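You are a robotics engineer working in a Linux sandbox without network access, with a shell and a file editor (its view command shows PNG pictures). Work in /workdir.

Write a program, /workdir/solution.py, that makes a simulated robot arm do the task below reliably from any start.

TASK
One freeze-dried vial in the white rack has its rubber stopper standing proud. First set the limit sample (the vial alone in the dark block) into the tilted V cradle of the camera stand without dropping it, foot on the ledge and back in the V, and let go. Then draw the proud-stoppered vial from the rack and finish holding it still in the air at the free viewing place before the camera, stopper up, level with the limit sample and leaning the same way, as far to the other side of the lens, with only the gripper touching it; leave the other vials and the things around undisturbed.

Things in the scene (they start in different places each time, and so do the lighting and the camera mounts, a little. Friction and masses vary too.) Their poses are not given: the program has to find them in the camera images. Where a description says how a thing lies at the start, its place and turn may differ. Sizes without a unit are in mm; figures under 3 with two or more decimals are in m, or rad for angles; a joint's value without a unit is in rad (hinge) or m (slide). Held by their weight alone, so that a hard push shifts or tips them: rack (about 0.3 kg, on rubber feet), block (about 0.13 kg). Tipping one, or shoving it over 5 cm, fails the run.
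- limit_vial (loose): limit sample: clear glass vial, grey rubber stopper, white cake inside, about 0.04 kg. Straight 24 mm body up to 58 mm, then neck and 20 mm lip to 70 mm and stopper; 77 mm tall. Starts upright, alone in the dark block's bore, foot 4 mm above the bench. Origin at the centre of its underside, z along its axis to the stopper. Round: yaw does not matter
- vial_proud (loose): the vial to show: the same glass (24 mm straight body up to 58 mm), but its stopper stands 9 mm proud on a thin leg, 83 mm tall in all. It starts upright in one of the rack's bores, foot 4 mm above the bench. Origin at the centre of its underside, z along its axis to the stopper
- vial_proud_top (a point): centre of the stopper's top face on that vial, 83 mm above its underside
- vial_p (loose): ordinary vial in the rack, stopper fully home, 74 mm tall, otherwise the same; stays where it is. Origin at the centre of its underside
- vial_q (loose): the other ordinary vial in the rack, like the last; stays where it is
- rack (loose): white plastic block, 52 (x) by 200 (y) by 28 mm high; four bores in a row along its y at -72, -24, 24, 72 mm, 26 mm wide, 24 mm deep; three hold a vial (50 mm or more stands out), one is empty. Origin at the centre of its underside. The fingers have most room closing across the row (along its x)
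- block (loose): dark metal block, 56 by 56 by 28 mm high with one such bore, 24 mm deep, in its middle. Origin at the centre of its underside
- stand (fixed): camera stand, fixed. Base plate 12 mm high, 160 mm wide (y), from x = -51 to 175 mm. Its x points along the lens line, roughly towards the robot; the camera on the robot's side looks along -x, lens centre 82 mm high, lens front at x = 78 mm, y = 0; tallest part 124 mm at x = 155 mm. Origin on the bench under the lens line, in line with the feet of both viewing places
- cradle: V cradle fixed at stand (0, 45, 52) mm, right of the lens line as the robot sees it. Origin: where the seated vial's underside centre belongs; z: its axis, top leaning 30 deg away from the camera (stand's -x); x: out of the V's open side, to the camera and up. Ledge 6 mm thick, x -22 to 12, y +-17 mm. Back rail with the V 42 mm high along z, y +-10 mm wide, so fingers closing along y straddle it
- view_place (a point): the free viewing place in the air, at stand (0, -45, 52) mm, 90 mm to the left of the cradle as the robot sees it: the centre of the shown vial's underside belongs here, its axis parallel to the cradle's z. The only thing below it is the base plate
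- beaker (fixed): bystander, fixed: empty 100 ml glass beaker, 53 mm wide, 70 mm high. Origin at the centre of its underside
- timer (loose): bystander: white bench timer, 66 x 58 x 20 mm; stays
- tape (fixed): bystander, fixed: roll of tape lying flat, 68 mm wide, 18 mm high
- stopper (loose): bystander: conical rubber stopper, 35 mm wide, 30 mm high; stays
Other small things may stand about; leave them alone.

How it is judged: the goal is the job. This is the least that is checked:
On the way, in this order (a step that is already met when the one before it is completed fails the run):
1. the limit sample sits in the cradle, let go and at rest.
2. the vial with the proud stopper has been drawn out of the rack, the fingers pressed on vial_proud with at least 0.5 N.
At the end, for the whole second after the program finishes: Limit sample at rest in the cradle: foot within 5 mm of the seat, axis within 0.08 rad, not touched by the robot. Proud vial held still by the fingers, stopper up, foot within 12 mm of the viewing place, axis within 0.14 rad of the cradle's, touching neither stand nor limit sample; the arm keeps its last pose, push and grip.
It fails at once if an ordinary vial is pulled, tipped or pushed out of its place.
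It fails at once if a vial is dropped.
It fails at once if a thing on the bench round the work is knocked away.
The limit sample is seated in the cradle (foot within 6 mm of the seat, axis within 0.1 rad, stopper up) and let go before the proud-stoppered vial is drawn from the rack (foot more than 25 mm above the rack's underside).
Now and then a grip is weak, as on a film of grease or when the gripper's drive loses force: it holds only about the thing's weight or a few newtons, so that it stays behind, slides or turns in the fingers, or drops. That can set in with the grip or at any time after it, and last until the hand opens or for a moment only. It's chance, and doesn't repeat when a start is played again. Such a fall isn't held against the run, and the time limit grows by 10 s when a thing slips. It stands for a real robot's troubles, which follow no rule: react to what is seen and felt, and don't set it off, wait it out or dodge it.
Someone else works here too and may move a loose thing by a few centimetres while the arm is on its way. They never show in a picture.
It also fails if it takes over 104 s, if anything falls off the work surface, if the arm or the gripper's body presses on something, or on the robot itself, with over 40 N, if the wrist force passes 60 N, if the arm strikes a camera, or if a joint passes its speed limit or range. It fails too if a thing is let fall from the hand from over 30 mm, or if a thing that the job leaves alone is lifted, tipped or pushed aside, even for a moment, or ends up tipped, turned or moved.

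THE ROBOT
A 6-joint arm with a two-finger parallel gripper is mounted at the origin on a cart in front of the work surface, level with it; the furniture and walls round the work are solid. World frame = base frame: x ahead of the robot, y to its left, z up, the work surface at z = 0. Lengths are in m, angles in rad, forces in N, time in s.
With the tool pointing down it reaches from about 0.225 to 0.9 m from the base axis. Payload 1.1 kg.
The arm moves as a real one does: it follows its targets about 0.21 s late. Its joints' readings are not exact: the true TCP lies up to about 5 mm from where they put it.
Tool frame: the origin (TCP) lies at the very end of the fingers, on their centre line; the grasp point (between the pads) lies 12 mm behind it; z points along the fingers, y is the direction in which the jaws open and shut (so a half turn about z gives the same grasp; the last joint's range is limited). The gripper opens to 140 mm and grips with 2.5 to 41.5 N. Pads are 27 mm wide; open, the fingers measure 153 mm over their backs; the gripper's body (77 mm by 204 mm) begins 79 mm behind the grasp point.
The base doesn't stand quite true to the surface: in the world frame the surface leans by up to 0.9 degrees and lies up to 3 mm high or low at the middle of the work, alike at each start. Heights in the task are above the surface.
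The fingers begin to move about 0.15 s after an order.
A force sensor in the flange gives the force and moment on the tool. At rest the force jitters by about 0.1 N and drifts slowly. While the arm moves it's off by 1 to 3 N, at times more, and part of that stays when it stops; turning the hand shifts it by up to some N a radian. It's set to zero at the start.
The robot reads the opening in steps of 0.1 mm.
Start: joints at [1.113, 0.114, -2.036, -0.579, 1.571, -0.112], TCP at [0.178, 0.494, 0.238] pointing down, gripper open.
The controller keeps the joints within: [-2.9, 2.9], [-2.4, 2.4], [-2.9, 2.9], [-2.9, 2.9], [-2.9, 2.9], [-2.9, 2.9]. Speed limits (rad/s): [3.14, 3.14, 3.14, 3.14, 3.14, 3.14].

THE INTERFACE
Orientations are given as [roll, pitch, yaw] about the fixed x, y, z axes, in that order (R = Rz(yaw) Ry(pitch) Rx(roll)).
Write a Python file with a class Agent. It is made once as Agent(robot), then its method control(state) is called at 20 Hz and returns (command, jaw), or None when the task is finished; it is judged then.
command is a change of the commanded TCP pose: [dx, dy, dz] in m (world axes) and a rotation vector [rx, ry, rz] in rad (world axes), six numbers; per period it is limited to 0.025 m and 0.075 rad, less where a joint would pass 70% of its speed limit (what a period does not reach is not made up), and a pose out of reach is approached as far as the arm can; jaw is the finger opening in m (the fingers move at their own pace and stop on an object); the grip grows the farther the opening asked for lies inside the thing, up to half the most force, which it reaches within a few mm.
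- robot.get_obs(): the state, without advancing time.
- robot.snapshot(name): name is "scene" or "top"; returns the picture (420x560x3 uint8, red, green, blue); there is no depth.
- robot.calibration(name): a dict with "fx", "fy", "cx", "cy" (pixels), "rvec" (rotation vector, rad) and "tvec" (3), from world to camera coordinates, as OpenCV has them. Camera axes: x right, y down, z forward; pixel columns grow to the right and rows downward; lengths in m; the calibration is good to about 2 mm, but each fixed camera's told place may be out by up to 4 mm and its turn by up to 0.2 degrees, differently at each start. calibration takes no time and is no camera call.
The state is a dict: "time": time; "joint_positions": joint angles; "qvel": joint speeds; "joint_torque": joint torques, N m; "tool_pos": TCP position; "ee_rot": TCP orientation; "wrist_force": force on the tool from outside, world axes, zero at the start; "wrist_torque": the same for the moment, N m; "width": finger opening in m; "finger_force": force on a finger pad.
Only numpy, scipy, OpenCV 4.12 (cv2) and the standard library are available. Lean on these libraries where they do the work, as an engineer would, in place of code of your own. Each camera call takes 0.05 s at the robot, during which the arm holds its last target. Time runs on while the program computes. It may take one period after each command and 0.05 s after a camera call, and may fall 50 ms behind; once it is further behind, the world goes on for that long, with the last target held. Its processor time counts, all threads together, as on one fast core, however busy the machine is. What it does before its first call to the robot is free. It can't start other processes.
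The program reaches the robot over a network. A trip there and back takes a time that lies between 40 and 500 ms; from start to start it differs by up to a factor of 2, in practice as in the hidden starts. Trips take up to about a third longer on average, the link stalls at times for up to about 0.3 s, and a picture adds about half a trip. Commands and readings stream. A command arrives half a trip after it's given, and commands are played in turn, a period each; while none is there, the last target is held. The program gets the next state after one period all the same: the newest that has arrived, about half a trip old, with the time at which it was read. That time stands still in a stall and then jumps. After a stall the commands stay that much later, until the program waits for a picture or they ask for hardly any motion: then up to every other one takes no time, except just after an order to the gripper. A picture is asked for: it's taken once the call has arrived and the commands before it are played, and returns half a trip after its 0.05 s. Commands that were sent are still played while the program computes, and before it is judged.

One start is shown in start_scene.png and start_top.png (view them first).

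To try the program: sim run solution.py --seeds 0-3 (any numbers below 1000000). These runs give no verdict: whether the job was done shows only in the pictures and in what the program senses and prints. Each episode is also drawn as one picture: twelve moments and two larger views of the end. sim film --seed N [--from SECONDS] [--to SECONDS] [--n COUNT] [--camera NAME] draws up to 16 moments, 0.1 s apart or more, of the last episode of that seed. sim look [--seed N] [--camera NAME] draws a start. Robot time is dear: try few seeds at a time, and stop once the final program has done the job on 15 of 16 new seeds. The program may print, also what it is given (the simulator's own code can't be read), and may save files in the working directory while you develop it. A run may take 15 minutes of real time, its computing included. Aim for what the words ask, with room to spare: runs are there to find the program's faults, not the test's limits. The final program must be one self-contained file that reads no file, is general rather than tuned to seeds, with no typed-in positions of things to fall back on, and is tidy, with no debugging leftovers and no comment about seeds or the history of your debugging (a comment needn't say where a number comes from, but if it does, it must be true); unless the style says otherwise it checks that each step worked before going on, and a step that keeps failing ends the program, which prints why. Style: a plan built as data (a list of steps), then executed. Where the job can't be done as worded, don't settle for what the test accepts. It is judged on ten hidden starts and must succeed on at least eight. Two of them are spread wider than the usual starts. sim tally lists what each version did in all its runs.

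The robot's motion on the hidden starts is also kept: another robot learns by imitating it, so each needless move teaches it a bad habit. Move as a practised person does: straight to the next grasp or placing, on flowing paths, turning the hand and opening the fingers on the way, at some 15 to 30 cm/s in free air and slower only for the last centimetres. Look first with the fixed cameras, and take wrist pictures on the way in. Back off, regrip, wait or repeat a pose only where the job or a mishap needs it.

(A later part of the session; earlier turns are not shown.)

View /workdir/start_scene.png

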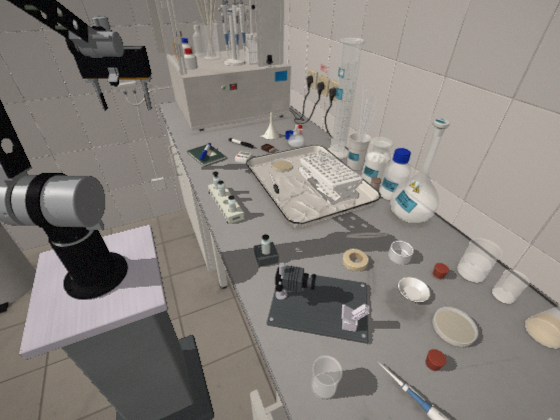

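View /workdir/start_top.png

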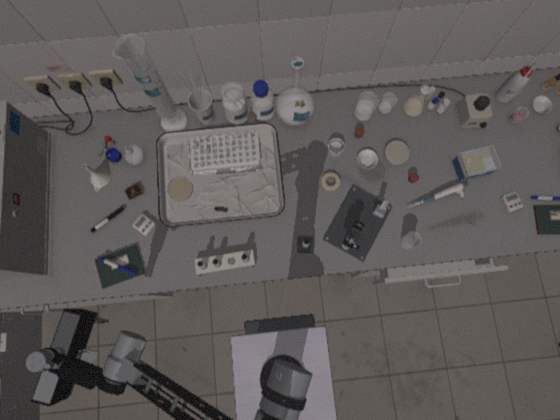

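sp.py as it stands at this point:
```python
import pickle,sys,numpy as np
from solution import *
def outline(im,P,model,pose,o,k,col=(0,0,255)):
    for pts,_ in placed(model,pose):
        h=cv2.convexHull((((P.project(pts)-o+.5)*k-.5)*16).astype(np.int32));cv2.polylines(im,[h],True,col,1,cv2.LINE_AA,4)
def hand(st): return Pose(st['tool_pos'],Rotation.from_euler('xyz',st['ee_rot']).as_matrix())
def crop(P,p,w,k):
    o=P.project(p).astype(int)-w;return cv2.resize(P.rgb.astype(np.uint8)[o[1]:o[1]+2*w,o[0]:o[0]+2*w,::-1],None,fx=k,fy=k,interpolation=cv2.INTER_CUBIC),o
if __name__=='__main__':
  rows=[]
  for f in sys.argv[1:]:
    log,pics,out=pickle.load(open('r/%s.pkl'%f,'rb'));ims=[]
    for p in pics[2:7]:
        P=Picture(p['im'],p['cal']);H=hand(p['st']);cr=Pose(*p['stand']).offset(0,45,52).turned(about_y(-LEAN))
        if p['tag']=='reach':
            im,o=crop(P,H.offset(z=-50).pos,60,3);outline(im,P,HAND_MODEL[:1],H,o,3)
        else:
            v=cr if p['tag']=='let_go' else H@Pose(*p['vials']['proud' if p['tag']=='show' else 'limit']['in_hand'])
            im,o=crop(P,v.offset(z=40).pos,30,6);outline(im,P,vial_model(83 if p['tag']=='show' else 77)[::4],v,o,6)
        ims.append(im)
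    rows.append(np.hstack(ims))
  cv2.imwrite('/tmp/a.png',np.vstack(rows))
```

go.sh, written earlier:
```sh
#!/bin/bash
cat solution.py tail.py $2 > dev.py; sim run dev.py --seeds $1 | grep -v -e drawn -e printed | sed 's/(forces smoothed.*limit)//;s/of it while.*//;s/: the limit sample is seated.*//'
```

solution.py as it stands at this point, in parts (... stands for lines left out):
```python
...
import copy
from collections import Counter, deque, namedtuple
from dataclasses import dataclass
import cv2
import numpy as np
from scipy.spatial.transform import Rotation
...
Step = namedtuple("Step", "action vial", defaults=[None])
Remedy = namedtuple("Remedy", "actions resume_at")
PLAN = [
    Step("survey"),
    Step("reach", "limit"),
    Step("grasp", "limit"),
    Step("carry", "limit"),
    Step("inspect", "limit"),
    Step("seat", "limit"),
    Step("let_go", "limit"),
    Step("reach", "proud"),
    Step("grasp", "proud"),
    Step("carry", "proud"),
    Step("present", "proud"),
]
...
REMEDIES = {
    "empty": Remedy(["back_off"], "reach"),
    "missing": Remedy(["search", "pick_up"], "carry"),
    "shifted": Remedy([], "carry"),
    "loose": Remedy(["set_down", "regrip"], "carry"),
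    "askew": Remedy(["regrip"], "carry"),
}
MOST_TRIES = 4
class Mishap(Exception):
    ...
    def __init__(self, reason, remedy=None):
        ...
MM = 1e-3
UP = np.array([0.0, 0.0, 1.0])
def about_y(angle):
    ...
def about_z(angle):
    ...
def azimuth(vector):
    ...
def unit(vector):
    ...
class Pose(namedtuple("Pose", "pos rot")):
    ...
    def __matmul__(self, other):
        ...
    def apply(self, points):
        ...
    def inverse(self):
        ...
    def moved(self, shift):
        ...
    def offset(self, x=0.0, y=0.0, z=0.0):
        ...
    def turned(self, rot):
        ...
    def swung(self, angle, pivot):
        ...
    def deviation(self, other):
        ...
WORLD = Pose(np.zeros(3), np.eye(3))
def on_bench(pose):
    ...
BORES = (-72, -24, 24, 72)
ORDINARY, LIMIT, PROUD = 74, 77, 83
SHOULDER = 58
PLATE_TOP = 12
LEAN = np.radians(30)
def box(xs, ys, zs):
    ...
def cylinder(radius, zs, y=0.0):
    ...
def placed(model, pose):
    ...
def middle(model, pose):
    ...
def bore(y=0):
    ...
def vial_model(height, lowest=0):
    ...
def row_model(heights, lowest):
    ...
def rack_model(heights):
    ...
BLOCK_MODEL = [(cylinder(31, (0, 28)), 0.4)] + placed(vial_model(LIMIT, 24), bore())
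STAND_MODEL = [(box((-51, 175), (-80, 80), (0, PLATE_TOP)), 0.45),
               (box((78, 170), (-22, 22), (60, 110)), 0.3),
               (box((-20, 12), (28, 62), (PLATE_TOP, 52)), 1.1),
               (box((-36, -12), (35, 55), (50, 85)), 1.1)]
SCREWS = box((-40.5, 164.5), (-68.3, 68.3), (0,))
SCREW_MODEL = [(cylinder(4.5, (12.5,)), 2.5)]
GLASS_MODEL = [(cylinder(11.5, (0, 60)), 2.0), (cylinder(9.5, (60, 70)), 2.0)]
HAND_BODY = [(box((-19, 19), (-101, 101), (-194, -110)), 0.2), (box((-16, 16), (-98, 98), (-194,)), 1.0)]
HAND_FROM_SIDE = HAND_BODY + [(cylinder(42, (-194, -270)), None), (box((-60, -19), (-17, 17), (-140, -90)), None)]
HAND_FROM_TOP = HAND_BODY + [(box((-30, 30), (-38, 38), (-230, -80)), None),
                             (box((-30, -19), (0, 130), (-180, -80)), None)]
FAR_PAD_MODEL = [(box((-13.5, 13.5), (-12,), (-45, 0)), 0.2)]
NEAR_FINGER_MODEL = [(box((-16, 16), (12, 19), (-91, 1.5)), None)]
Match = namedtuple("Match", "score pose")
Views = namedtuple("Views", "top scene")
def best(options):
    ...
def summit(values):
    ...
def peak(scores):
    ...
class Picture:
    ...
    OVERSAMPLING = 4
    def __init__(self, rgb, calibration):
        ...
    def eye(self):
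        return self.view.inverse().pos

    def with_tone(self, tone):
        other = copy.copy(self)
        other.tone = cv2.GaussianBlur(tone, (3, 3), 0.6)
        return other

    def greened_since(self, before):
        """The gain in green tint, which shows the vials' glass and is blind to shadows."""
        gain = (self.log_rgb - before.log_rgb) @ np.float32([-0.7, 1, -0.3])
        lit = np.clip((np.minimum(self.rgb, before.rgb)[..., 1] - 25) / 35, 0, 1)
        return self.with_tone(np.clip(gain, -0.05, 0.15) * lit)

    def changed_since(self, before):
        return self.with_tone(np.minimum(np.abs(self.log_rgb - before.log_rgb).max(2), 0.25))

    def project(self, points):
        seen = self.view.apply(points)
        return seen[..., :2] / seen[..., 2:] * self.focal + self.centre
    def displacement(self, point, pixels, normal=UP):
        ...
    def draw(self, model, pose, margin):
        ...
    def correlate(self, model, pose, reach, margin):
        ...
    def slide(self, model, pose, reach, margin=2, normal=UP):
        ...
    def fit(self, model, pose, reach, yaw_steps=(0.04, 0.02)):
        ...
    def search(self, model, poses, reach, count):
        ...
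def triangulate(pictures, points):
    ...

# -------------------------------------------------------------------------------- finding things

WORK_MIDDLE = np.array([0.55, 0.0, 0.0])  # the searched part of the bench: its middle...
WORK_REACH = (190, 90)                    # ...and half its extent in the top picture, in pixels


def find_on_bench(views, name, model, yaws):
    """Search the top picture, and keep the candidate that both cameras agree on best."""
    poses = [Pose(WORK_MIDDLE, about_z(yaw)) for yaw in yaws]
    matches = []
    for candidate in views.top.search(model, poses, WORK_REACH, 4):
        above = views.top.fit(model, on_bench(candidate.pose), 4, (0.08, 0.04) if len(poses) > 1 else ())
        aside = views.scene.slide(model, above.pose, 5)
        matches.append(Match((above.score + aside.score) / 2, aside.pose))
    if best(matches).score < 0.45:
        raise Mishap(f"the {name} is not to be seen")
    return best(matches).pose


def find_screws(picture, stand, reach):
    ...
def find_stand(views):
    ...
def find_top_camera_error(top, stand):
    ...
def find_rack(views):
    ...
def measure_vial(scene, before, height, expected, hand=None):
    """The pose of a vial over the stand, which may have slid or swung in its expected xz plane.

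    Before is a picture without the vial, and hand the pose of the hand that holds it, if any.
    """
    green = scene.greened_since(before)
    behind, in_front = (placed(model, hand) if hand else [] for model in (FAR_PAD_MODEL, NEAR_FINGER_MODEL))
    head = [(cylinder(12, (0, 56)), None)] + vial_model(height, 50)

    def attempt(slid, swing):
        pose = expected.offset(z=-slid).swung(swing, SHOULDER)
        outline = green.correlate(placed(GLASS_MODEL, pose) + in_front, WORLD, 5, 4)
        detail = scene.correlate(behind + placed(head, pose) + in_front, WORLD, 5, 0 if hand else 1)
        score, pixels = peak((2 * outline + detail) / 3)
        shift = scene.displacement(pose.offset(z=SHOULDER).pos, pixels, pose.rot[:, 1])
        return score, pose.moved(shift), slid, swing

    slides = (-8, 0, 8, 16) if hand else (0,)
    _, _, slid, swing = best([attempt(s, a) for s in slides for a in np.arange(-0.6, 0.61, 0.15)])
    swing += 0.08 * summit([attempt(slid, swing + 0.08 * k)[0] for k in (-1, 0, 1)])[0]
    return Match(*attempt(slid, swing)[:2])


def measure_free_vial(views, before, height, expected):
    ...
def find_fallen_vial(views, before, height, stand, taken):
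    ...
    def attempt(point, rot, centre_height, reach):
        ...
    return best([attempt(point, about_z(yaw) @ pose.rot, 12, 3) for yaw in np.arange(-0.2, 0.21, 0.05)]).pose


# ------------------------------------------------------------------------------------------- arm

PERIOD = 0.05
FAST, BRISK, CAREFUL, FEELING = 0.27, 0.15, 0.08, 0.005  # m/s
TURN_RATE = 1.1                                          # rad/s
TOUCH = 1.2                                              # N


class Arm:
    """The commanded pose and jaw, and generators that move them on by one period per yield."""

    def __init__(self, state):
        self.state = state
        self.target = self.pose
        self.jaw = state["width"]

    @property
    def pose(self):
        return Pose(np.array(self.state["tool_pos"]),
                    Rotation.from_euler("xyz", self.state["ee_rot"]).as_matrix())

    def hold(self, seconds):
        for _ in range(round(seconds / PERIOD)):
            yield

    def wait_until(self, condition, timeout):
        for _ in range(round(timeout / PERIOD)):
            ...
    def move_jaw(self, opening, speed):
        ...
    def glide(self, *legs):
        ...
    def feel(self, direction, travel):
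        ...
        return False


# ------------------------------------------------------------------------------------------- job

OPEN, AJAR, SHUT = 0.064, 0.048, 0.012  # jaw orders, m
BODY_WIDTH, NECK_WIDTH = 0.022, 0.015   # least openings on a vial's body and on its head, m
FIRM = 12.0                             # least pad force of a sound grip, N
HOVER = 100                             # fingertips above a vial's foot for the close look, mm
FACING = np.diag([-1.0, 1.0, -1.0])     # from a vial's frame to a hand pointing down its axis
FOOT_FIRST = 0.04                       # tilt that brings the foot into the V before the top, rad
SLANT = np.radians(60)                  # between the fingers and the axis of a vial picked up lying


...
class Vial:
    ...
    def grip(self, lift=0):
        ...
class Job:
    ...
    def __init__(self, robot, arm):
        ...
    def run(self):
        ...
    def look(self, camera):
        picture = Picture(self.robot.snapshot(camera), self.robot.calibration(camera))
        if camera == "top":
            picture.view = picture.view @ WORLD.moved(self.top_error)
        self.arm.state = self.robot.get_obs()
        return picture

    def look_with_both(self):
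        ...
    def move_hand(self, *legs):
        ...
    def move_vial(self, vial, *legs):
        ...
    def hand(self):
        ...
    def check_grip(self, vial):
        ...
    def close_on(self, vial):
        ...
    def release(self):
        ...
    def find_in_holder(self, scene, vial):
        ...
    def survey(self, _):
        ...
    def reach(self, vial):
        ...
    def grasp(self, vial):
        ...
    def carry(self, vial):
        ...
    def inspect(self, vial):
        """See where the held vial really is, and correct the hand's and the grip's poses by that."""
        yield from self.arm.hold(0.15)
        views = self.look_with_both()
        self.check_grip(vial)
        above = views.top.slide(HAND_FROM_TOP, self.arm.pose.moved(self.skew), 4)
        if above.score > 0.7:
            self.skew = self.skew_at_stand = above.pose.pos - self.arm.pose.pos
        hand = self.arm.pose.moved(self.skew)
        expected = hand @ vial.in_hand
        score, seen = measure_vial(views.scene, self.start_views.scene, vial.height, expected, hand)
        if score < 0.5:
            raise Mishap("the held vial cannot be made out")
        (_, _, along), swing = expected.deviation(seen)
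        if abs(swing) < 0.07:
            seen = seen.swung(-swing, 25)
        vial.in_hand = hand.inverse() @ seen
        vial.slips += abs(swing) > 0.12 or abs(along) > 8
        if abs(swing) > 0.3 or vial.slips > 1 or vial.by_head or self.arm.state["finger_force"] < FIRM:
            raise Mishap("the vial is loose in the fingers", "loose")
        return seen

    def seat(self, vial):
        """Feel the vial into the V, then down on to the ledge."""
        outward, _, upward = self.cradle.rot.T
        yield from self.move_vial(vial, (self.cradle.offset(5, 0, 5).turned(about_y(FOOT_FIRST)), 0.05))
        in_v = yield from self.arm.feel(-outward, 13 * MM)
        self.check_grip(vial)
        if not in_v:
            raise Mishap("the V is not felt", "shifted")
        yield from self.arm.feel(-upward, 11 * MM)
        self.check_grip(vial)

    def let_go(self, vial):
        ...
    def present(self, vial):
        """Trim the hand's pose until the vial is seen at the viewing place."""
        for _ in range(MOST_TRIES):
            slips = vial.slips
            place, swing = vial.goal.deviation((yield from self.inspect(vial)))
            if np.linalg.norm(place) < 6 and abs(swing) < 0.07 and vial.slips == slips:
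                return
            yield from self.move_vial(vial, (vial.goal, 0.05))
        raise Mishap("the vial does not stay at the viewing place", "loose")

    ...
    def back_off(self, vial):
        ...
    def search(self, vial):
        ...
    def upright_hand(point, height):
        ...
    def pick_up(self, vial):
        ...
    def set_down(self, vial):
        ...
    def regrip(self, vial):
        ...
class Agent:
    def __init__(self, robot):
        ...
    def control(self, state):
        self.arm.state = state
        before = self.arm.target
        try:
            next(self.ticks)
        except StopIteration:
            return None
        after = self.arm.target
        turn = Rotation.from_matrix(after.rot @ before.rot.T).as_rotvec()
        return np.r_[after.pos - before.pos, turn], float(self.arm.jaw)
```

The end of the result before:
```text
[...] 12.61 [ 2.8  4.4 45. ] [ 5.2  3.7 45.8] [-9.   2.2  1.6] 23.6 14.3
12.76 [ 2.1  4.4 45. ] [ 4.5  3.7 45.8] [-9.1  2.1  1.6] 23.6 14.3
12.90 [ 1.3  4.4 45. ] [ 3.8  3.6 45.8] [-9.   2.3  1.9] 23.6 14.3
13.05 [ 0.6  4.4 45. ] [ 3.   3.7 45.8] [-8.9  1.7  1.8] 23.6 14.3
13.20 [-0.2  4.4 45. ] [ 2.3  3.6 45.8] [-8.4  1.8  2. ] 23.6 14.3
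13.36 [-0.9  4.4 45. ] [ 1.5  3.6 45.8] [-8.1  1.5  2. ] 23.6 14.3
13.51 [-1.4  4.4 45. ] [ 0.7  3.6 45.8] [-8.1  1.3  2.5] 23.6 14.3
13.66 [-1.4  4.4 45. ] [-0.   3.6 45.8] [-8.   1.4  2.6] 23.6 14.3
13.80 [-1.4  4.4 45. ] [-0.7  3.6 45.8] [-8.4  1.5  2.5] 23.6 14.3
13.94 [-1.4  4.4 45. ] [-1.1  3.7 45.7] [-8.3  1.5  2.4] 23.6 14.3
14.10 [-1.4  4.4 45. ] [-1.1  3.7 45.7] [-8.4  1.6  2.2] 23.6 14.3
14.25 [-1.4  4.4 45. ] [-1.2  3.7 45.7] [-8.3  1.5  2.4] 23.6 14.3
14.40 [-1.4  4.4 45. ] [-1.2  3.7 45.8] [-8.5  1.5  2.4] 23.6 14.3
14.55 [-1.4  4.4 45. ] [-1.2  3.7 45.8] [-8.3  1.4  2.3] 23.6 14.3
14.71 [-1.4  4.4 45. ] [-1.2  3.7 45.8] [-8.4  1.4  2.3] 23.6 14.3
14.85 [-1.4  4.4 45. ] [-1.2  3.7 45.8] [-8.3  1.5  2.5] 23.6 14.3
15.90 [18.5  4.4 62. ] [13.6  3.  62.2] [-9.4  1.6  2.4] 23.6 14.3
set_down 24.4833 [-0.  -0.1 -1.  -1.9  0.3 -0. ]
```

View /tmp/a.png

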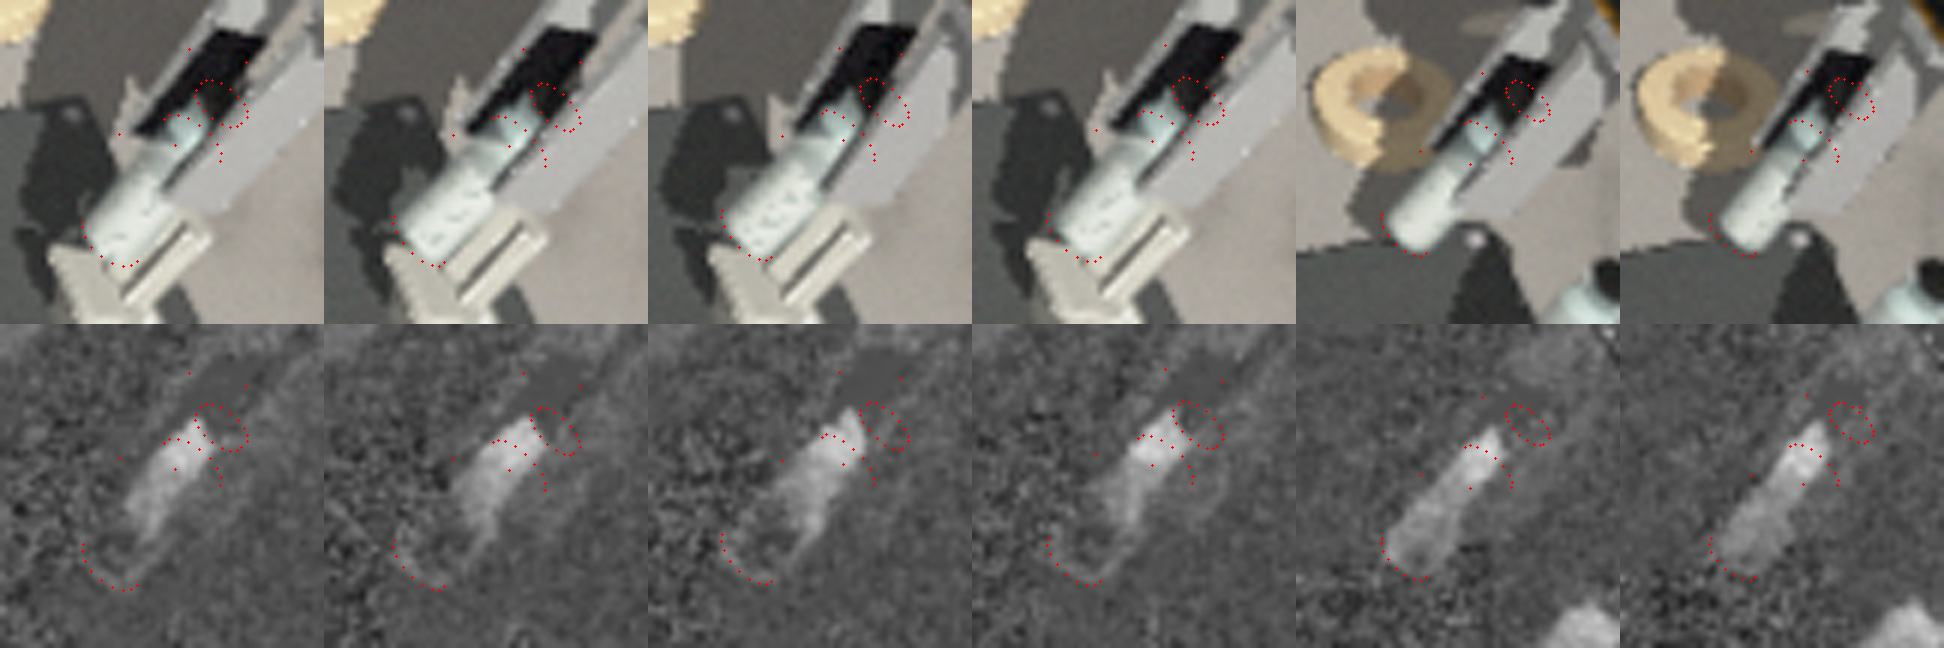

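```bash
cd /workdir; cat > t16.py <<'E'
from sp import *
import glob,solution
np.set_printoptions(precision=2,suppress=True,linewidth=220)
C=[];FF=[]
for f in sorted(glob.glob('r[123]/*.pkl'))+sorted(glob.glob('r/*.pkl')):
    log,pics,out=pickle.load(open(f,'rb'))
    FF.append(round(np.median([l[1]['finger_force'] for l in log if l[1]['finger_force']>1]),1))
    B=Views(*[Picture(p['im'],p['cal']) for p in pics[:2]]);S=find_stand(B);cr=S.offset(0,45,52).turned(about_y(-LEAN));te=find_top_camera_error(B.top,S)
    def views(i):
        a,b=sorted(pics[i:i+2],key=lambda p:p['cam'],reverse=True)
        top=Picture(a['im'],a['cal']);top.view=top.view@WORLD.moved(te);return Views(top,Picture(b['im'],b['cal'])),a,b
    idx=[(3,'limit')]+([(5,'limit')] if 'r2' in f else [([i for i,p in enumerate(pics) if p['tag']=='reach'][-1]+1,'proud')])
    for i,k in idx:
        V,a,b=views(i);v=b['vials'][k];H=V.top.slide(HAND_FROM_TOP,hand(b['st']).moved(b['skew']),4).pose
        e=H@Pose(*v['in_hand']);t=H@Pose(*v.get('true',v['in_hand']));tr=None
        if i==3 and 'r2' not in f and pics[5]['tag']=='let_go':
            rel=[l for l in log if l[0]=='let_go' and l[1]['width']<.025 and l[1]['time']<pics[5]['st']['time']][-1]
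            tr=-(rel[1]['tool_pos']-b['st']['tool_pos'])@cr.rot/MM
            if 'r3' in f: tr=None
        C.append((f[:-4],V,B,H,e,t,v['height'],cr,tr))
print(FF)
def mk(g0,b0,hi):
    def gs(self,before):
        d=self.log_rgb-before.log_rgb;gain=d@np.float32([-0.7, 1, -0.3])
        lit = np.clip((np.minimum(self.rgb, before.rgb)[..., 1] - 25) / 35, 0, 1)
        return self.with_tone(np.clip(gain*lit/g0+np.maximum(d[...,1],0)/b0,-.5,hi))
    return gs
for kw in((.1,1e6,1.5),(.06,1e6,1),(.1,1.,1),(.06,.5,1),(.1,.5,1),(.04,.3,1)):
    Picture.greened_since=mk(*kw);A=[];X=[];Q=[]
    for n,V,B,H,e,t,h,cr,tr in C:
        m=measure_vial(V.scene,B.scene,h,e,H);A.append(t.deviation(m.pose)[1]);Q.append(m.score)
        if tr is not None: X.append((cr.deviation(m.pose.swung(-A[-1],25))[0]-tr)[[0,2]])
    A=np.array(A);X=np.array(X);print(kw,'swing %.3f %.3f max %.2f'%(A.mean(),A.std(),abs(A-A.mean()).max()),'xz',X.mean(0),X.std(0),'score',np.sort(Q)[:4],[round(float(a),2) for a,c in zip(A,C) if '80390' in c[0]])
E
python3 t16.py
```

```text
[np.float64(20.7), np.float64(20.6), np.float64(20.7), np.float64(20.7), np.float64(20.7), np.float64(20.7), np.float64(20.7), np.float64(20.7), np.float64(20.7), np.float64(20.7), np.float64(20.7), np.float64(20.6), np.float64(20.7), np.float64(20.7), np.float64(20.5), np.float64(20.7), np.float64(20.7), np.float64(20.6), np.float64(20.7), np.float64(20.6), np.float64(20.7), np.float64(20.7), np.float64(20.5), np.float64(20.7), np.float64(20.7), np.float64(14.3), np.float64(20.7)]
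(0.1, 1000000.0, 1.5) swing -0.029 0.029 max 0.10 xz [1.   0.34] [3.07 1.42] score [0.68 0.69 0.75 0.76] [-0.04, -0.12, 0.02, -0.08]
(0.06, 1000000.0, 1) swing -0.031 0.030 max 0.10 xz [1.06 0.25] [2.95 1.5 ] score [0.69 0.7  0.76 0.77] [-0.04, -0.13, 0.02, -0.09]
(0.1, 1.0, 1) swing -0.041 0.031 max 0.09 xz [1.45 0.4 ] [2.94 1.55] score [0.75 0.78 0.79 0.79] [-0.1, -0.06, -0.05, -0.05]
(0.06, 0.5, 1) swing -0.042 0.029 max 0.10 xz [1.35 0.18] [3.15 1.53] score [0.75 0.8  0.8  0.81] [-0.05, -0.07, -0.05, -0.05]
(0.1, 0.5, 1) swing -0.044 0.036 max 0.10 xz [1.56 0.35] [2.95 1.67] score [0.62 0.73 0.75 0.76] [-0.09, -0.05, -0.07, -0.04]
(0.04, 0.3, 1) swing -0.044 0.030 max 0.10 xz [ 1.35 -0.14] [3.31 1.62] score [0.71 0.71 0.75 0.78] [-0.06, -0.08, -0.06, -0.06]
```

```bash
cd /workdir; python3 - <<'E'
s=open('t16.py').read()
s=s[:s.index('for kw in((.1')]+'''
Picture.greened_since=mk(.06,.5,1)
for r,r2,fy in((11.5,9.5,12),(10.5,9.5,12),(10,10,12),(11.5,11.5,12),(10.5,11,12),(11.5,9.5,9),(10.5,10.5,9)):
    solution.GLASS_MODEL=[(cylinder(r, (0, 50)), 2.0),(cylinder(11.5, (50, 60)), 2.0), (cylinder(r2, (60, 70)), 2.0)]
    solution.NEAR_FINGER_MODEL=[(box((-16, 16), (fy, 19), (-91, 1.5)), None)]
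    A=[];X=[];Q=[]
    for n,V,B,H,e,t,h,cr,tr in C:
        m=measure_vial(V.scene,B.scene,h,e,H);A.append(t.deviation(m.pose)[1]);Q.append(m.score)
        if tr is not None: X.append((cr.deviation(m.pose.swung(-A[-1],25))[0]-tr)[[0,2]]+[1.6*('r1' in n)*-1,0])
    A=np.array(A);X=np.array(X);print(r,r2,fy,'swing %.3f %.3f max %.2f'%(A.mean(),A.std(),abs(A-A.mean()).max()),'xz',X.mean(0),X.std(0),'score',np.mean(Q),X[:,0].round(1))
'''
open('t17.py','w').write(s)
E
python3 t17.py | tail -n +2
```

```text
11.5 9.5 12 swing -0.043 0.030 max 0.10 xz [ 0.57 -0.03] [2.42 1.58] score 0.89337355 [ 2.6  4.4  0.7  4.   2.8  2.4  1.7 -1.3 -1.6 -1.8 -2.1 -1.9 -2.5]
10.5 9.5 12 swing -0.048 0.031 max 0.09 xz [ 1.1 -0.8] [2.41 1.48] score 0.8878627 [ 2.9  4.6  1.9  4.1  2.8  4.2  1.8 -1.4 -1.5 -1.3 -1.  -1.7 -1.1]
10 10 12 swing -0.051 0.033 max 0.08 xz [ 1.17 -1.07] [2.45 1.56] score 0.88006705 [ 2.9  4.8  1.9  4.   2.8  4.6  2.2 -1.4 -1.5 -1.5 -0.9 -1.5 -1.2]
11.5 11.5 12 swing -0.047 0.029 max 0.09 xz [ 0.78 -0.74] [2.33 1.52] score 0.88896096 [ 2.5  4.4  0.6  3.8  2.7  3.7  1.6 -1.6 -1.7 -1.8 -0.9 -2.  -1.2]
10.5 11 12 swing -0.049 0.030 max 0.09 xz [ 0.95 -1.13] [2.42 1.54] score 0.88467973 [ 2.9  4.7  0.9  4.   2.7  4.3  1.7 -1.4 -1.5 -1.6 -1.1 -1.8 -1.2]
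11.5 9.5 9 swing -0.047 0.031 max 0.10 xz [0.67 0.73] [2.29 1.59] score 0.8947835 [ 2.6  4.4  1.1  3.9  1.7  3.2  1.6 -1.4 -1.8 -2.  -1.1 -1.9 -1.5]
10.5 10.5 9 swing -0.052 0.033 max 0.09 xz [ 0.83 -0.97] [2.35 1.41] score 0.88701785 [ 2.9  4.6  0.6  3.9  2.5  3.5  1.7 -1.4 -1.6 -1.7 -1.2 -1.9 -1.3]
```

```bash
cd /workdir; python3 - <<'E'
s=open('solution.py').read()
def rep(a,b):
    global s
    assert s.count(a)==1,a
    s=s.replace(a,b)
a=s.index('    def greened_since');b=s.index('    def changed_since')
s=s[:a]+'''    def glass_since(self, before):
        """Where the picture has got greener or brighter, as a vial makes it and a shadow doesn't."""
        gain = self.log_rgb - before.log_rgb
        lit = np.clip((np.minimum(self.rgb, before.rgb)[..., 1] - 25) / 35, 0, 1)
        greener, brighter = lit * (gain @ np.float32([-0.7, 1, -0.3])), np.maximum(gain[..., 1], 0)
        return self.with_tone(np.clip(greener / 0.06 + brighter / 0.5, -0.5, 1))

'''+s[b:]
rep('green = scene.greened_since(before)','glass = scene.glass_since(before)')
rep('green.correlate','glass.correlate')
rep('''    return Match(*attempt(slid, swing)[:2])
''','''    score, pose, _, _ = attempt(slid, swing)
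    return Match(score, pose.swung(SWING_BIAS, 25) if hand else pose)
''')
rep('''in pixels


def find_on''','''in pixels
SWING_BIAS = 0.04                         # by which a vial half hidden by a finger seems to lean more, rad


def find_on''')
rep('FIRM = 12.0 ','FIRM = 6.0  ')
rep('TURN_RATE = 1.1','TURN_RATE = 1.0')
rep('if abs(swing) < 0.07:','if abs(swing) < 0.08:')
rep('and abs(swing) < 0.07 and','and abs(swing) < 0.08 and')
rep('self.cradle.offset(5, 0, 5)','self.cradle.offset(4, 0, 4)')
rep('13 * MM','16 * MM')
rep('''        self.target = self.pose
''','''        self.target = self.sent = self.pose
''')
rep('''    def hold(self''','''    def update(self, state):
        """Take in a reading made at rest; if the arm could not reach its target, adopt where it is."""
        self.state = state
        if np.abs(state["qvel"]).max() < 0.01 and np.linalg.norm(self.pose.pos - self.sent.pos) > 5 * MM:
            self.target = self.sent = self.pose

    def command(self):
        """This period's change of the commanded pose, and the jaw order."""
        before, self.sent = self.sent, self.target
        turn = Rotation.from_matrix(self.sent.rot @ before.rot.T).as_rotvec()
        return np.r_[self.sent.pos - before.pos, turn], float(self.jaw)

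    def hold(self''')
rep('self.arm.state = self.robot.get_obs()','self.arm.update(self.robot.get_obs())')
a=s.index('        before = self.arm.target\n        try')
s=s[:a]+'''        try:
            next(self.ticks)
        except StopIteration:
            return None
        return self.arm.command()
'''
open('solution.py','w').write(s)
E
cat > inj.py <<'E'

_c=Job.carry
FAULT=dict(__F__)
def _carry(self,vial):
    name='limit' if vial.height==77 else 'proud'
    k=int(abs(self.start_views.scene.eye[0])*1e6)
    done=self.__dict__.setdefault('done',set())
    f=FAULT.get(name) if name not in done else None
    done.add(name)
    if f: t0,n,jaw=f[k%len(f)]; print('INJECT',name,t0,n,jaw)
    for i,_ in enumerate(_c(self,vial)):
        if f: self.arm.jaw=jaw if t0<=i<t0+n else SHUT
        yield
_carry.__code__=_carry.__code__.replace(co_name='carry')
Job.carry=_carry
E
sed 's/__F__/limit=[(0,14,.03),(24,2,.0245),(24,1,.0245)],proud=[(0,14,.03),(26,2,.0245),(26,3,.0242)]/' inj.py > i1.py; mv r r4; mkdir r; ./go.sh 26-30 i1.py
```

```text
seed 26: ran (33.45 s, 1.38 s 
  peaks : {'wrist_N': 7.24, 'joint_speed': 0.29}
     holder [0.1 0.4 0. ] -0.00  skew [-3.4  1.3 -0. ]
    INJECT limit 24 1 0.0245
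     held 0.89 0.95 [-0.3  0.  -2.8] -0.00 vs goal [ 2.  -6.9 -3.2]
     feel True 7.3
     feel True 7.4
     SEATED 0.83 [2.8 0.5 1.6] -0.02
     holder [-0.1 -0.   0. ] -0.01  skew [-2.3  0.4 -0.1]
    INJECT proud 26 3 0.0242
     held 0.88 0.95 [-1.1  0.  -5.2] -0.03 vs goal [-0.9 -3.8 -4.4]
     held 0.85 0.94 [ 2.6 -0.   4.9] -0.05 vs goal [3.9 2.3 4.9]
     held 0.88 0.95 [ 1.6 -0.  -0. ] -0.03 vs goal [ 1.  -0.1  1.2]
    Done
    key 08199
seed 27: stopped at 34.21 s: the force at the wrist passed 60 N (34.21 s, 1.53 s 
  peaks : {'wrist_N': 63.82, 'joint_speed': 0.44}
     holder [0.4 0.4 0. ] -0.00  skew [-0.2  0.2  0. ]
    INJECT limit 24 2 0.0245
     held 0.93 0.94 [-12.6   0.  -20.3] 0.12 vs goal [-11.  -10.9 -20.3]
     feel True 14.6
     feel False 11.0
     SEATED 0.35 [-16.9   6.8   0.6] 0.29
    21.9 s, let_go limit: the vial is not in the cradle
seed 28: stopped at 47.05 s: the arm or the gripper's body pressed on something with over 40 N (47.05 s, 1.63 s 
  peaks : {'wrist_N': 84.78, 'joint_speed': 0.45}
     holder [0.3 0.3 0. ] -0.00  skew [-0.9  1.9  0.4]
    INJECT limit 24 1 0.0245
     held 0.92 0.94 [-4.3  0.  -3.5] 0.02 vs goal [-1.8 -4.9 -4. ]
     feel True 7.9
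     feel True 7.8
     SEATED 0.80 [-1.5 -0.4 -0.4] 0.01
     holder [-1.2  0.3  0. ] 0.01  skew [ 0.5 -0.1  0. ]
    INJECT proud 26 3 0.0242
    26.1 s, carry proud: the vial has slid down to its neck
    26.2 s, carry proud: the fingers are empty
    27.7 s, back_off proud: the vial is not in its bore
    39.2 s, pick_up proud: the fingers have not closed firmly on the vial's body
     holder [-33.7 -79.4   0.6] 0.35 MOVED skew [-2.5  6.6  0.4]
     holder [-13.9 -26.1   0.1] -0.34 MOVED skew [ 3.9 -0.5 -0.2]
seed 29: ran (32.17 s, 1.18 s 
  peaks : {'wrist_N': 6.4, 'joint_speed': 0.28}
     holder [0.6 0.1 0. ] 0.00  skew [ 4.8 -0.2  0.5]
    INJECT limit 24 2 0.0245
     held 0.91 0.93 [-6.  -0.  -8.3] 0.03 vs goal [-4.3 -7.3 -8.4]
     feel True 7.3
     feel True 8.4
     SEATED 0.88 [ 1.6  3.8 -0.3] -0.00
     holder [ 0.6 -0.   0. ] -0.01  skew [ 6.3 -0.6  0.4]
    INJECT proud 26 2 0.0245
     held 0.90 0.94 [-3.3 -0.  -5.4] 0.02 vs goal [-1.9  2.1 -5.3]
    Done
    key 26500
seed 30: ran (67.18 s, 3.49 s 
  peaks : {'wrist_N': 22.18, 'joint_speed': 0.38}
     holder [-0.   0.1  0. ] 0.00  skew [2.3 1.3 0.6]
    INJECT limit 24 2 0.0245
     held 0.90 0.93 [-5.7 -0.  -9.8] 0.08 vs goal [ -3.5  -6.3 -10.1]
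     feel True 7.6
     feel True 4.7
     SEATED 0.87 [-2.4  0.9 -0.6] 0.04
     holder [ 0.1  0.9 -0. ] 0.00  skew [ 5.  -1.8 -0.1]
    INJECT proud 26 2 0.0245
    25.0 s, carry proud: the vial has slid down to its neck
    25.1 s, carry proud: the fingers are empty
    26.4 s, back_off proud: the vial is not in its bore
    37.5 s, pick_up proud: the fingers have not closed firmly on the vial's body
    39.6 s, back_off proud: the vial is not in its bore
    50.7 s, pick_up proud: the fingers have not closed firmly on the vial's body
    52.8 s, back_off proud: the vial is not in its bore
    63.5 s, pick_up proud: the fingers have not closed firmly on the vial's body
    65.7 s, back_off proud: the vial is not in its bore
    Giving up: back_off has failed 4 times.
    key 45091
5 run
```

```bash
cd /workdir; ls -t pics | head -5; sim film --seed 27 --from 9 --to 34.2 --n 16 --camera scene; sim film --seed 28 --from 25 --to 47 --n 16 --camera scene; sim film --seed 30 --from 24 --to 52 --n 16 --camera scene; ls -t r
```

```text
film_66_30.png
film_66_29.png
film_66_28.png
film_66_27.png
film_66_26.png
picture: /workdir/pics/part_0_27.png
picture: /workdir/pics/part_1_28.png
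picture: /workdir/pics/part_2_30.png
45091.pkl
15196.pkl
08199.pkl
26500.pkl
```

View /workdir/pics/part_0_27.png

View /workdir/pics/part_1_28.png

View /workdir/pics/part_2_30.png

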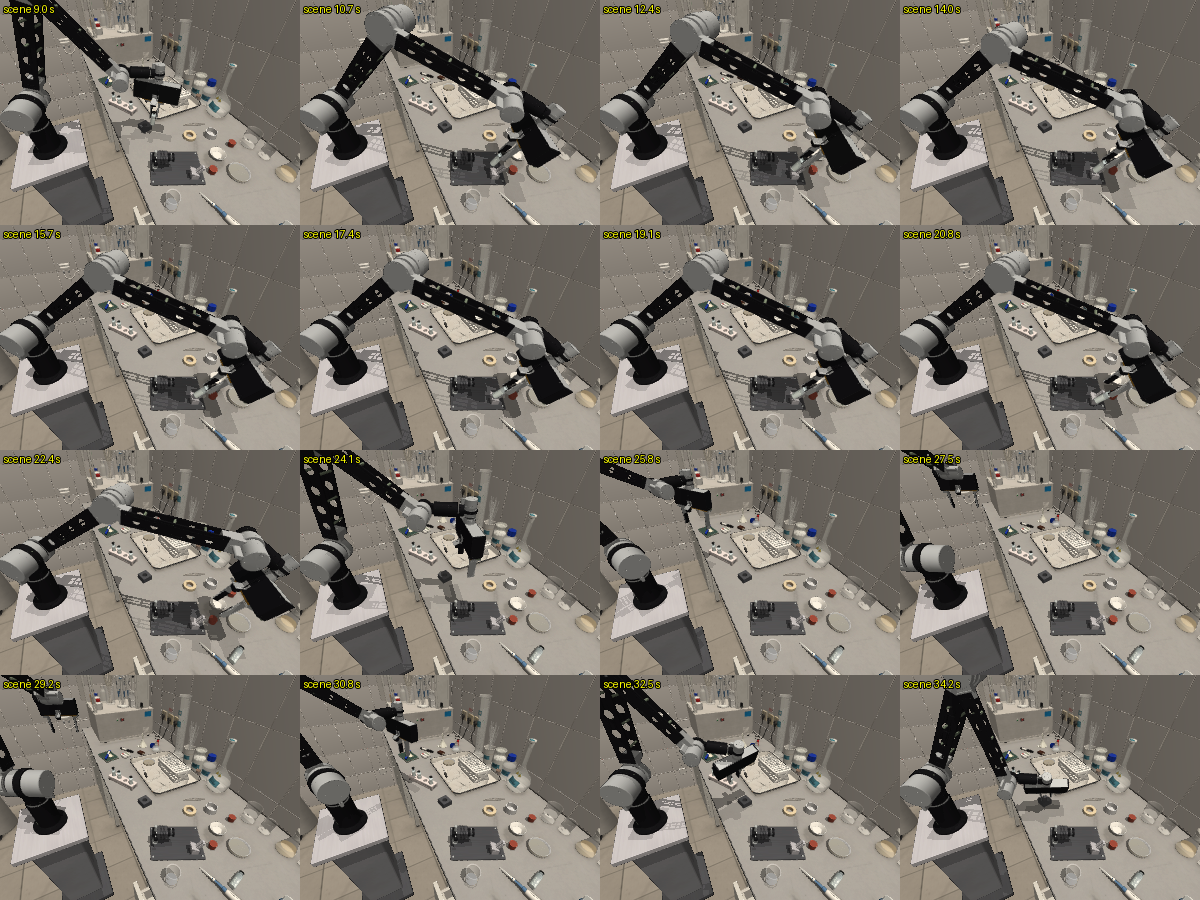

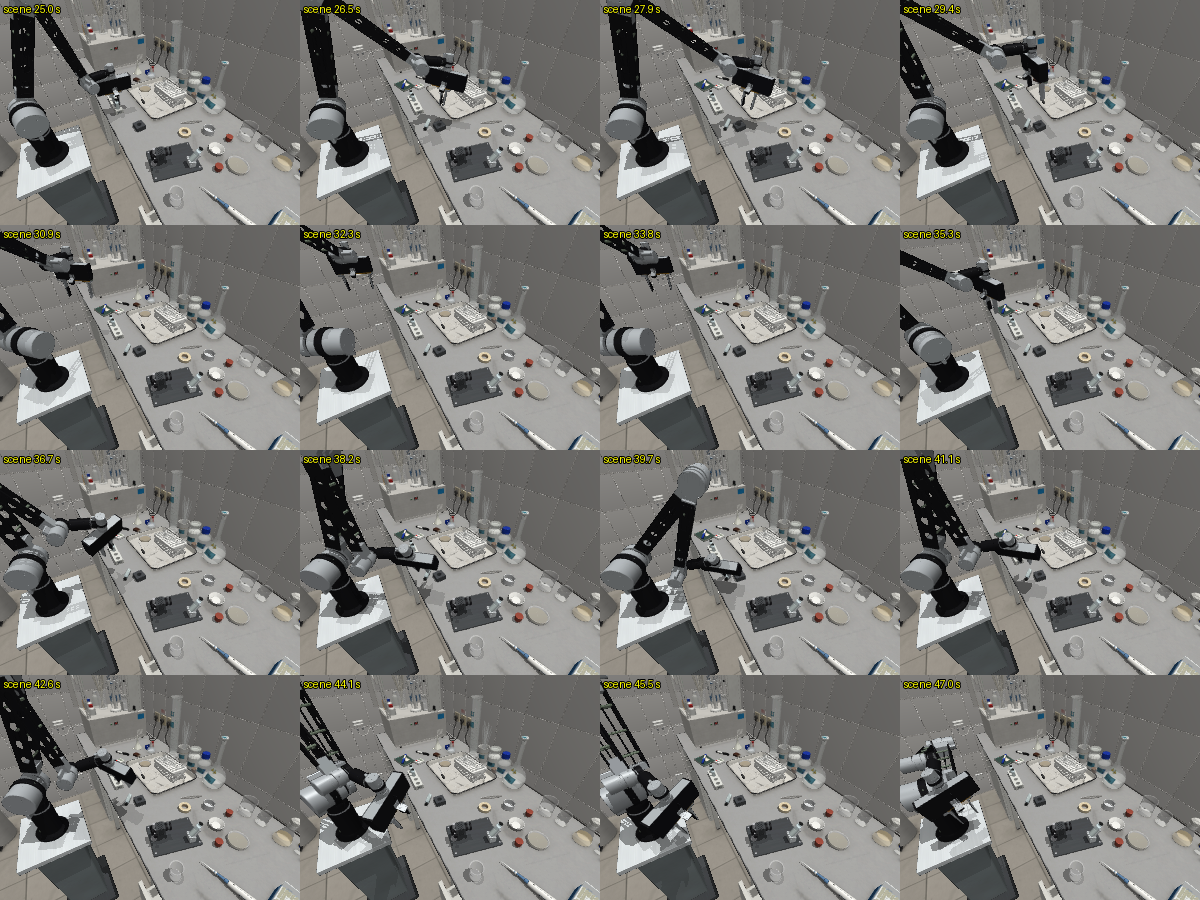

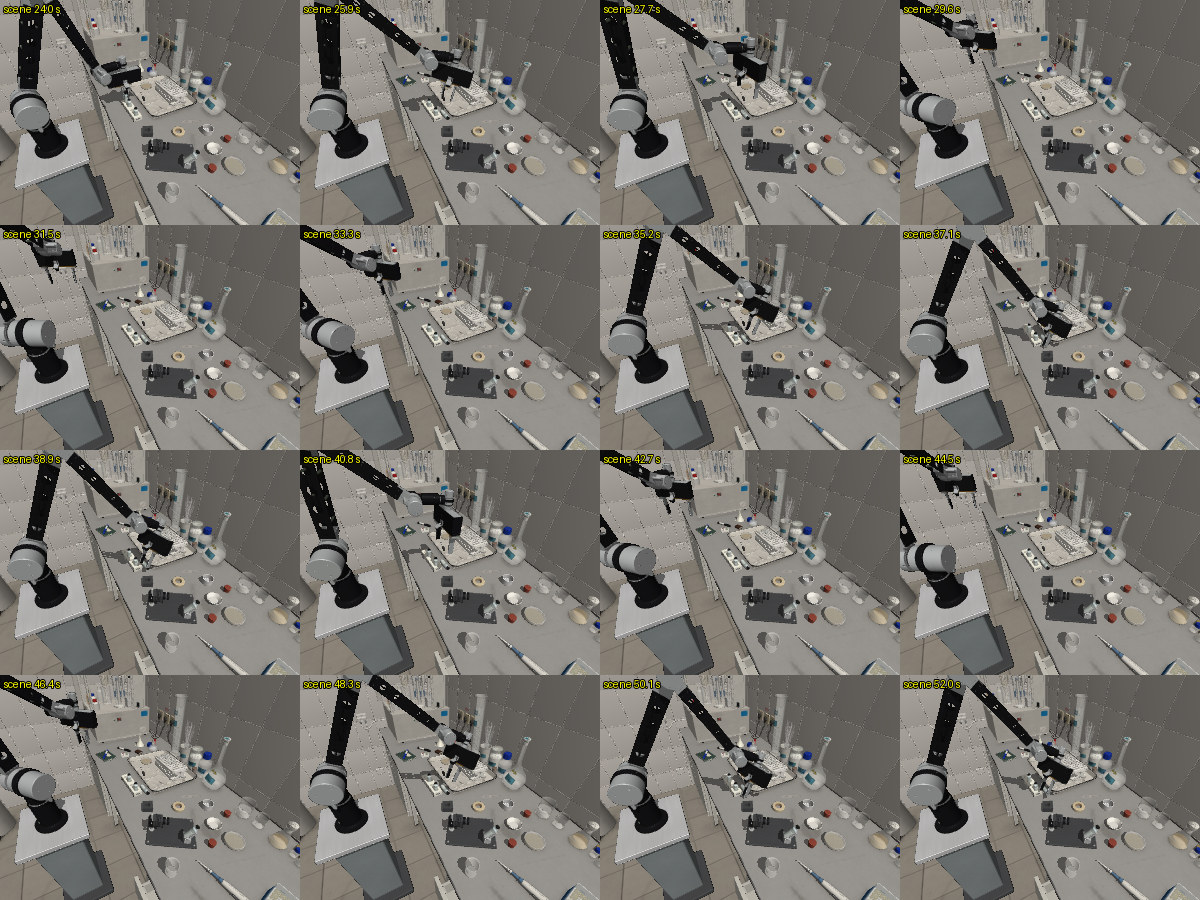

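```bash
cd /workdir; cat > t18.py <<'E'
from sp import *
import glob
np.set_printoptions(precision=2,suppress=True,linewidth=220)
R={}
for f in sorted(glob.glob('r[34]/*.pkl'))+sorted(glob.glob('r/*.pkl')):
    log,pics,out=pickle.load(open(f,'rb'))
    re=[p for p in pics if p['tag']=='reach'];ins=[p for p in pics if p['tag']=='inspect' and p['cam']=='scene']
    for name,k,p in(('block+','limit',re[0]),('block-','limit',ins[0]),('rack+','proud',re[1]),('rack-','proud',[q for q in pics if q['cam']=='scene'][-1])):
        v=p['vials'][k];sc=Picture(p['im'],p['cal']);H=Pose(*v['holder']);m=v['holder_model'];rd=k=='limit'
        poses=[H.turned(about_z(t)) for t in([0] if rd else np.arange(-.5,.51,.1))]
        h=sc.fit(m,on_bench(sc.search(m,poses,25,1)[0].pose),2,() if rd else(.04,.02));V=h.pose@Pose(*v['bore'])
        R.setdefault(name,[]).append([h.score,sc.slide(vial_model(v['height'],50),V,1,1).score,sc.slide(vial_model(74,50),V,1,1).score,np.linalg.norm(h.pose.pos-H.pos)*1e3])
for k,v in R.items(): print(k);print(np.array(v).T)
ims=[]
for f in('45091','15196'):
    log,pics,out=pickle.load(open(f'r/{f}.pkl','rb'));s=[p for p in pics if p['tag']=='search'][:2];n=pics[pics.index(s[1])+1] if 0 else None
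    B=Views(*[Picture(p['im'],p['cal']) for p in pics[:2]]);V=Views(*[Picture(p['im'],p['cal']) for p in s])
    nx=[p for p in pics if p['st']['time']>s[1]['st']['time']][0];pose=Pose(*nx['vials']['proud']['pose']);print(pose.pos,pose.rot[:,2])
    for P in V:
        im,o=crop(P,pose.pos,40,6);outline(im,P,vial_model(83)[::4],pose,o,6);ims.append(im)
cv2.imwrite('/tmp/a.png',np.hstack(ims))
E
python3 t18.py
```

View /tmp/a.png

```text
block+
[[0.65 0.8  0.87 0.84 0.78 0.8  0.82 0.8  0.65 0.8  0.81 0.84 0.78 0.81 0.82 0.8  0.82 0.81 0.77 0.77]
 [0.87 0.9  0.93 0.92 0.87 0.93 0.97 0.89 0.86 0.9  0.92 0.92 0.87 0.92 0.97 0.89 0.93 0.9  0.91 0.91]
 [0.89 0.91 0.95 0.94 0.89 0.95 0.97 0.92 0.88 0.91 0.94 0.94 0.9  0.95 0.97 0.91 0.95 0.93 0.93 0.91]
 [0.58 0.2  0.22 0.41 1.38 0.26 0.37 0.47 0.61 0.2  0.34 0.43 1.34 0.35 0.37 0.5  0.44 0.46 0.66 0.11]]
block-
[[ 0.51  0.55  0.47  0.51  0.45  0.52  0.56  0.48  0.51  0.55  0.4   0.51  0.46  0.52  0.55  0.48  0.46  0.48  0.46  0.53]
 [-0.13  0.41 -0.15 -0.15 -0.16  0.    0.04 -0.11 -0.13  0.41 -0.26 -0.14 -0.15 -0.08  0.05 -0.1   0.06 -0.13 -0.16 -0.19]
 [-0.11  0.5  -0.16 -0.15 -0.17  0.01 -0.02 -0.14 -0.12  0.5  -0.27 -0.15 -0.17 -0.08 -0.02 -0.13  0.07 -0.14 -0.16 -0.21]
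 [ 6.08  0.59  2.54  2.05  1.09  0.72  3.3   5.46  6.12  0.59  1.41  2.32  1.22  0.96  3.39  5.44  5.26  4.89  3.5   2.31]]
rack+
[[0.66 0.79 0.72 0.69 0.83 0.73 0.66 0.76 0.65 0.79 0.85 0.68 0.83 0.72 0.65 0.76 0.81 0.73 0.75 0.82]
 [0.92 0.92 0.94 0.94 0.79 0.89 0.77 0.81 0.91 0.92 0.91 0.94 0.8  0.89 0.77 0.82 0.94 0.9  0.94 0.92]
 [0.87 0.82 0.87 0.84 0.84 0.8  0.72 0.84 0.88 0.83 0.88 0.85 0.84 0.8  0.72 0.85 0.86 0.84 0.88 0.85]
 [0.47 0.53 0.79 1.27 0.75 1.01 2.41 0.33 0.48 0.4  0.65 1.3  0.77 1.08 2.47 0.41 0.1  1.21 0.6  0.88]]
rack-
[[ 0.54  0.62  0.59  0.63  0.77  0.58  0.58  0.57  0.54  0.63  0.63  0.63  0.77  0.58  0.59  0.56  0.65  0.52  0.67  0.67]
 [ 0.48  0.48  0.51  0.36 -0.09  0.58  0.54 -0.02  0.45  0.41  0.39  0.36 -0.04  0.59  0.52 -0.01  0.61  0.78  0.47  0.27]
 [ 0.44  0.43  0.53  0.31 -0.05  0.56  0.79 -0.09  0.41  0.42  0.44  0.31 -0.06  0.58  0.81 -0.05  0.61  0.69  0.48  0.28]
 [ 1.35  0.72  0.6   0.88  0.55  1.64  8.6   0.92  1.22  0.47  0.34  1.01  0.54  1.68  8.09  0.83  0.41 86.27  0.57  1.62]]
[ 0.45 -0.06  0.01] [0.96 0.28 0.  ]
[0.43 0.03 0.01] [-0.67 -0.74  0.  ]
```

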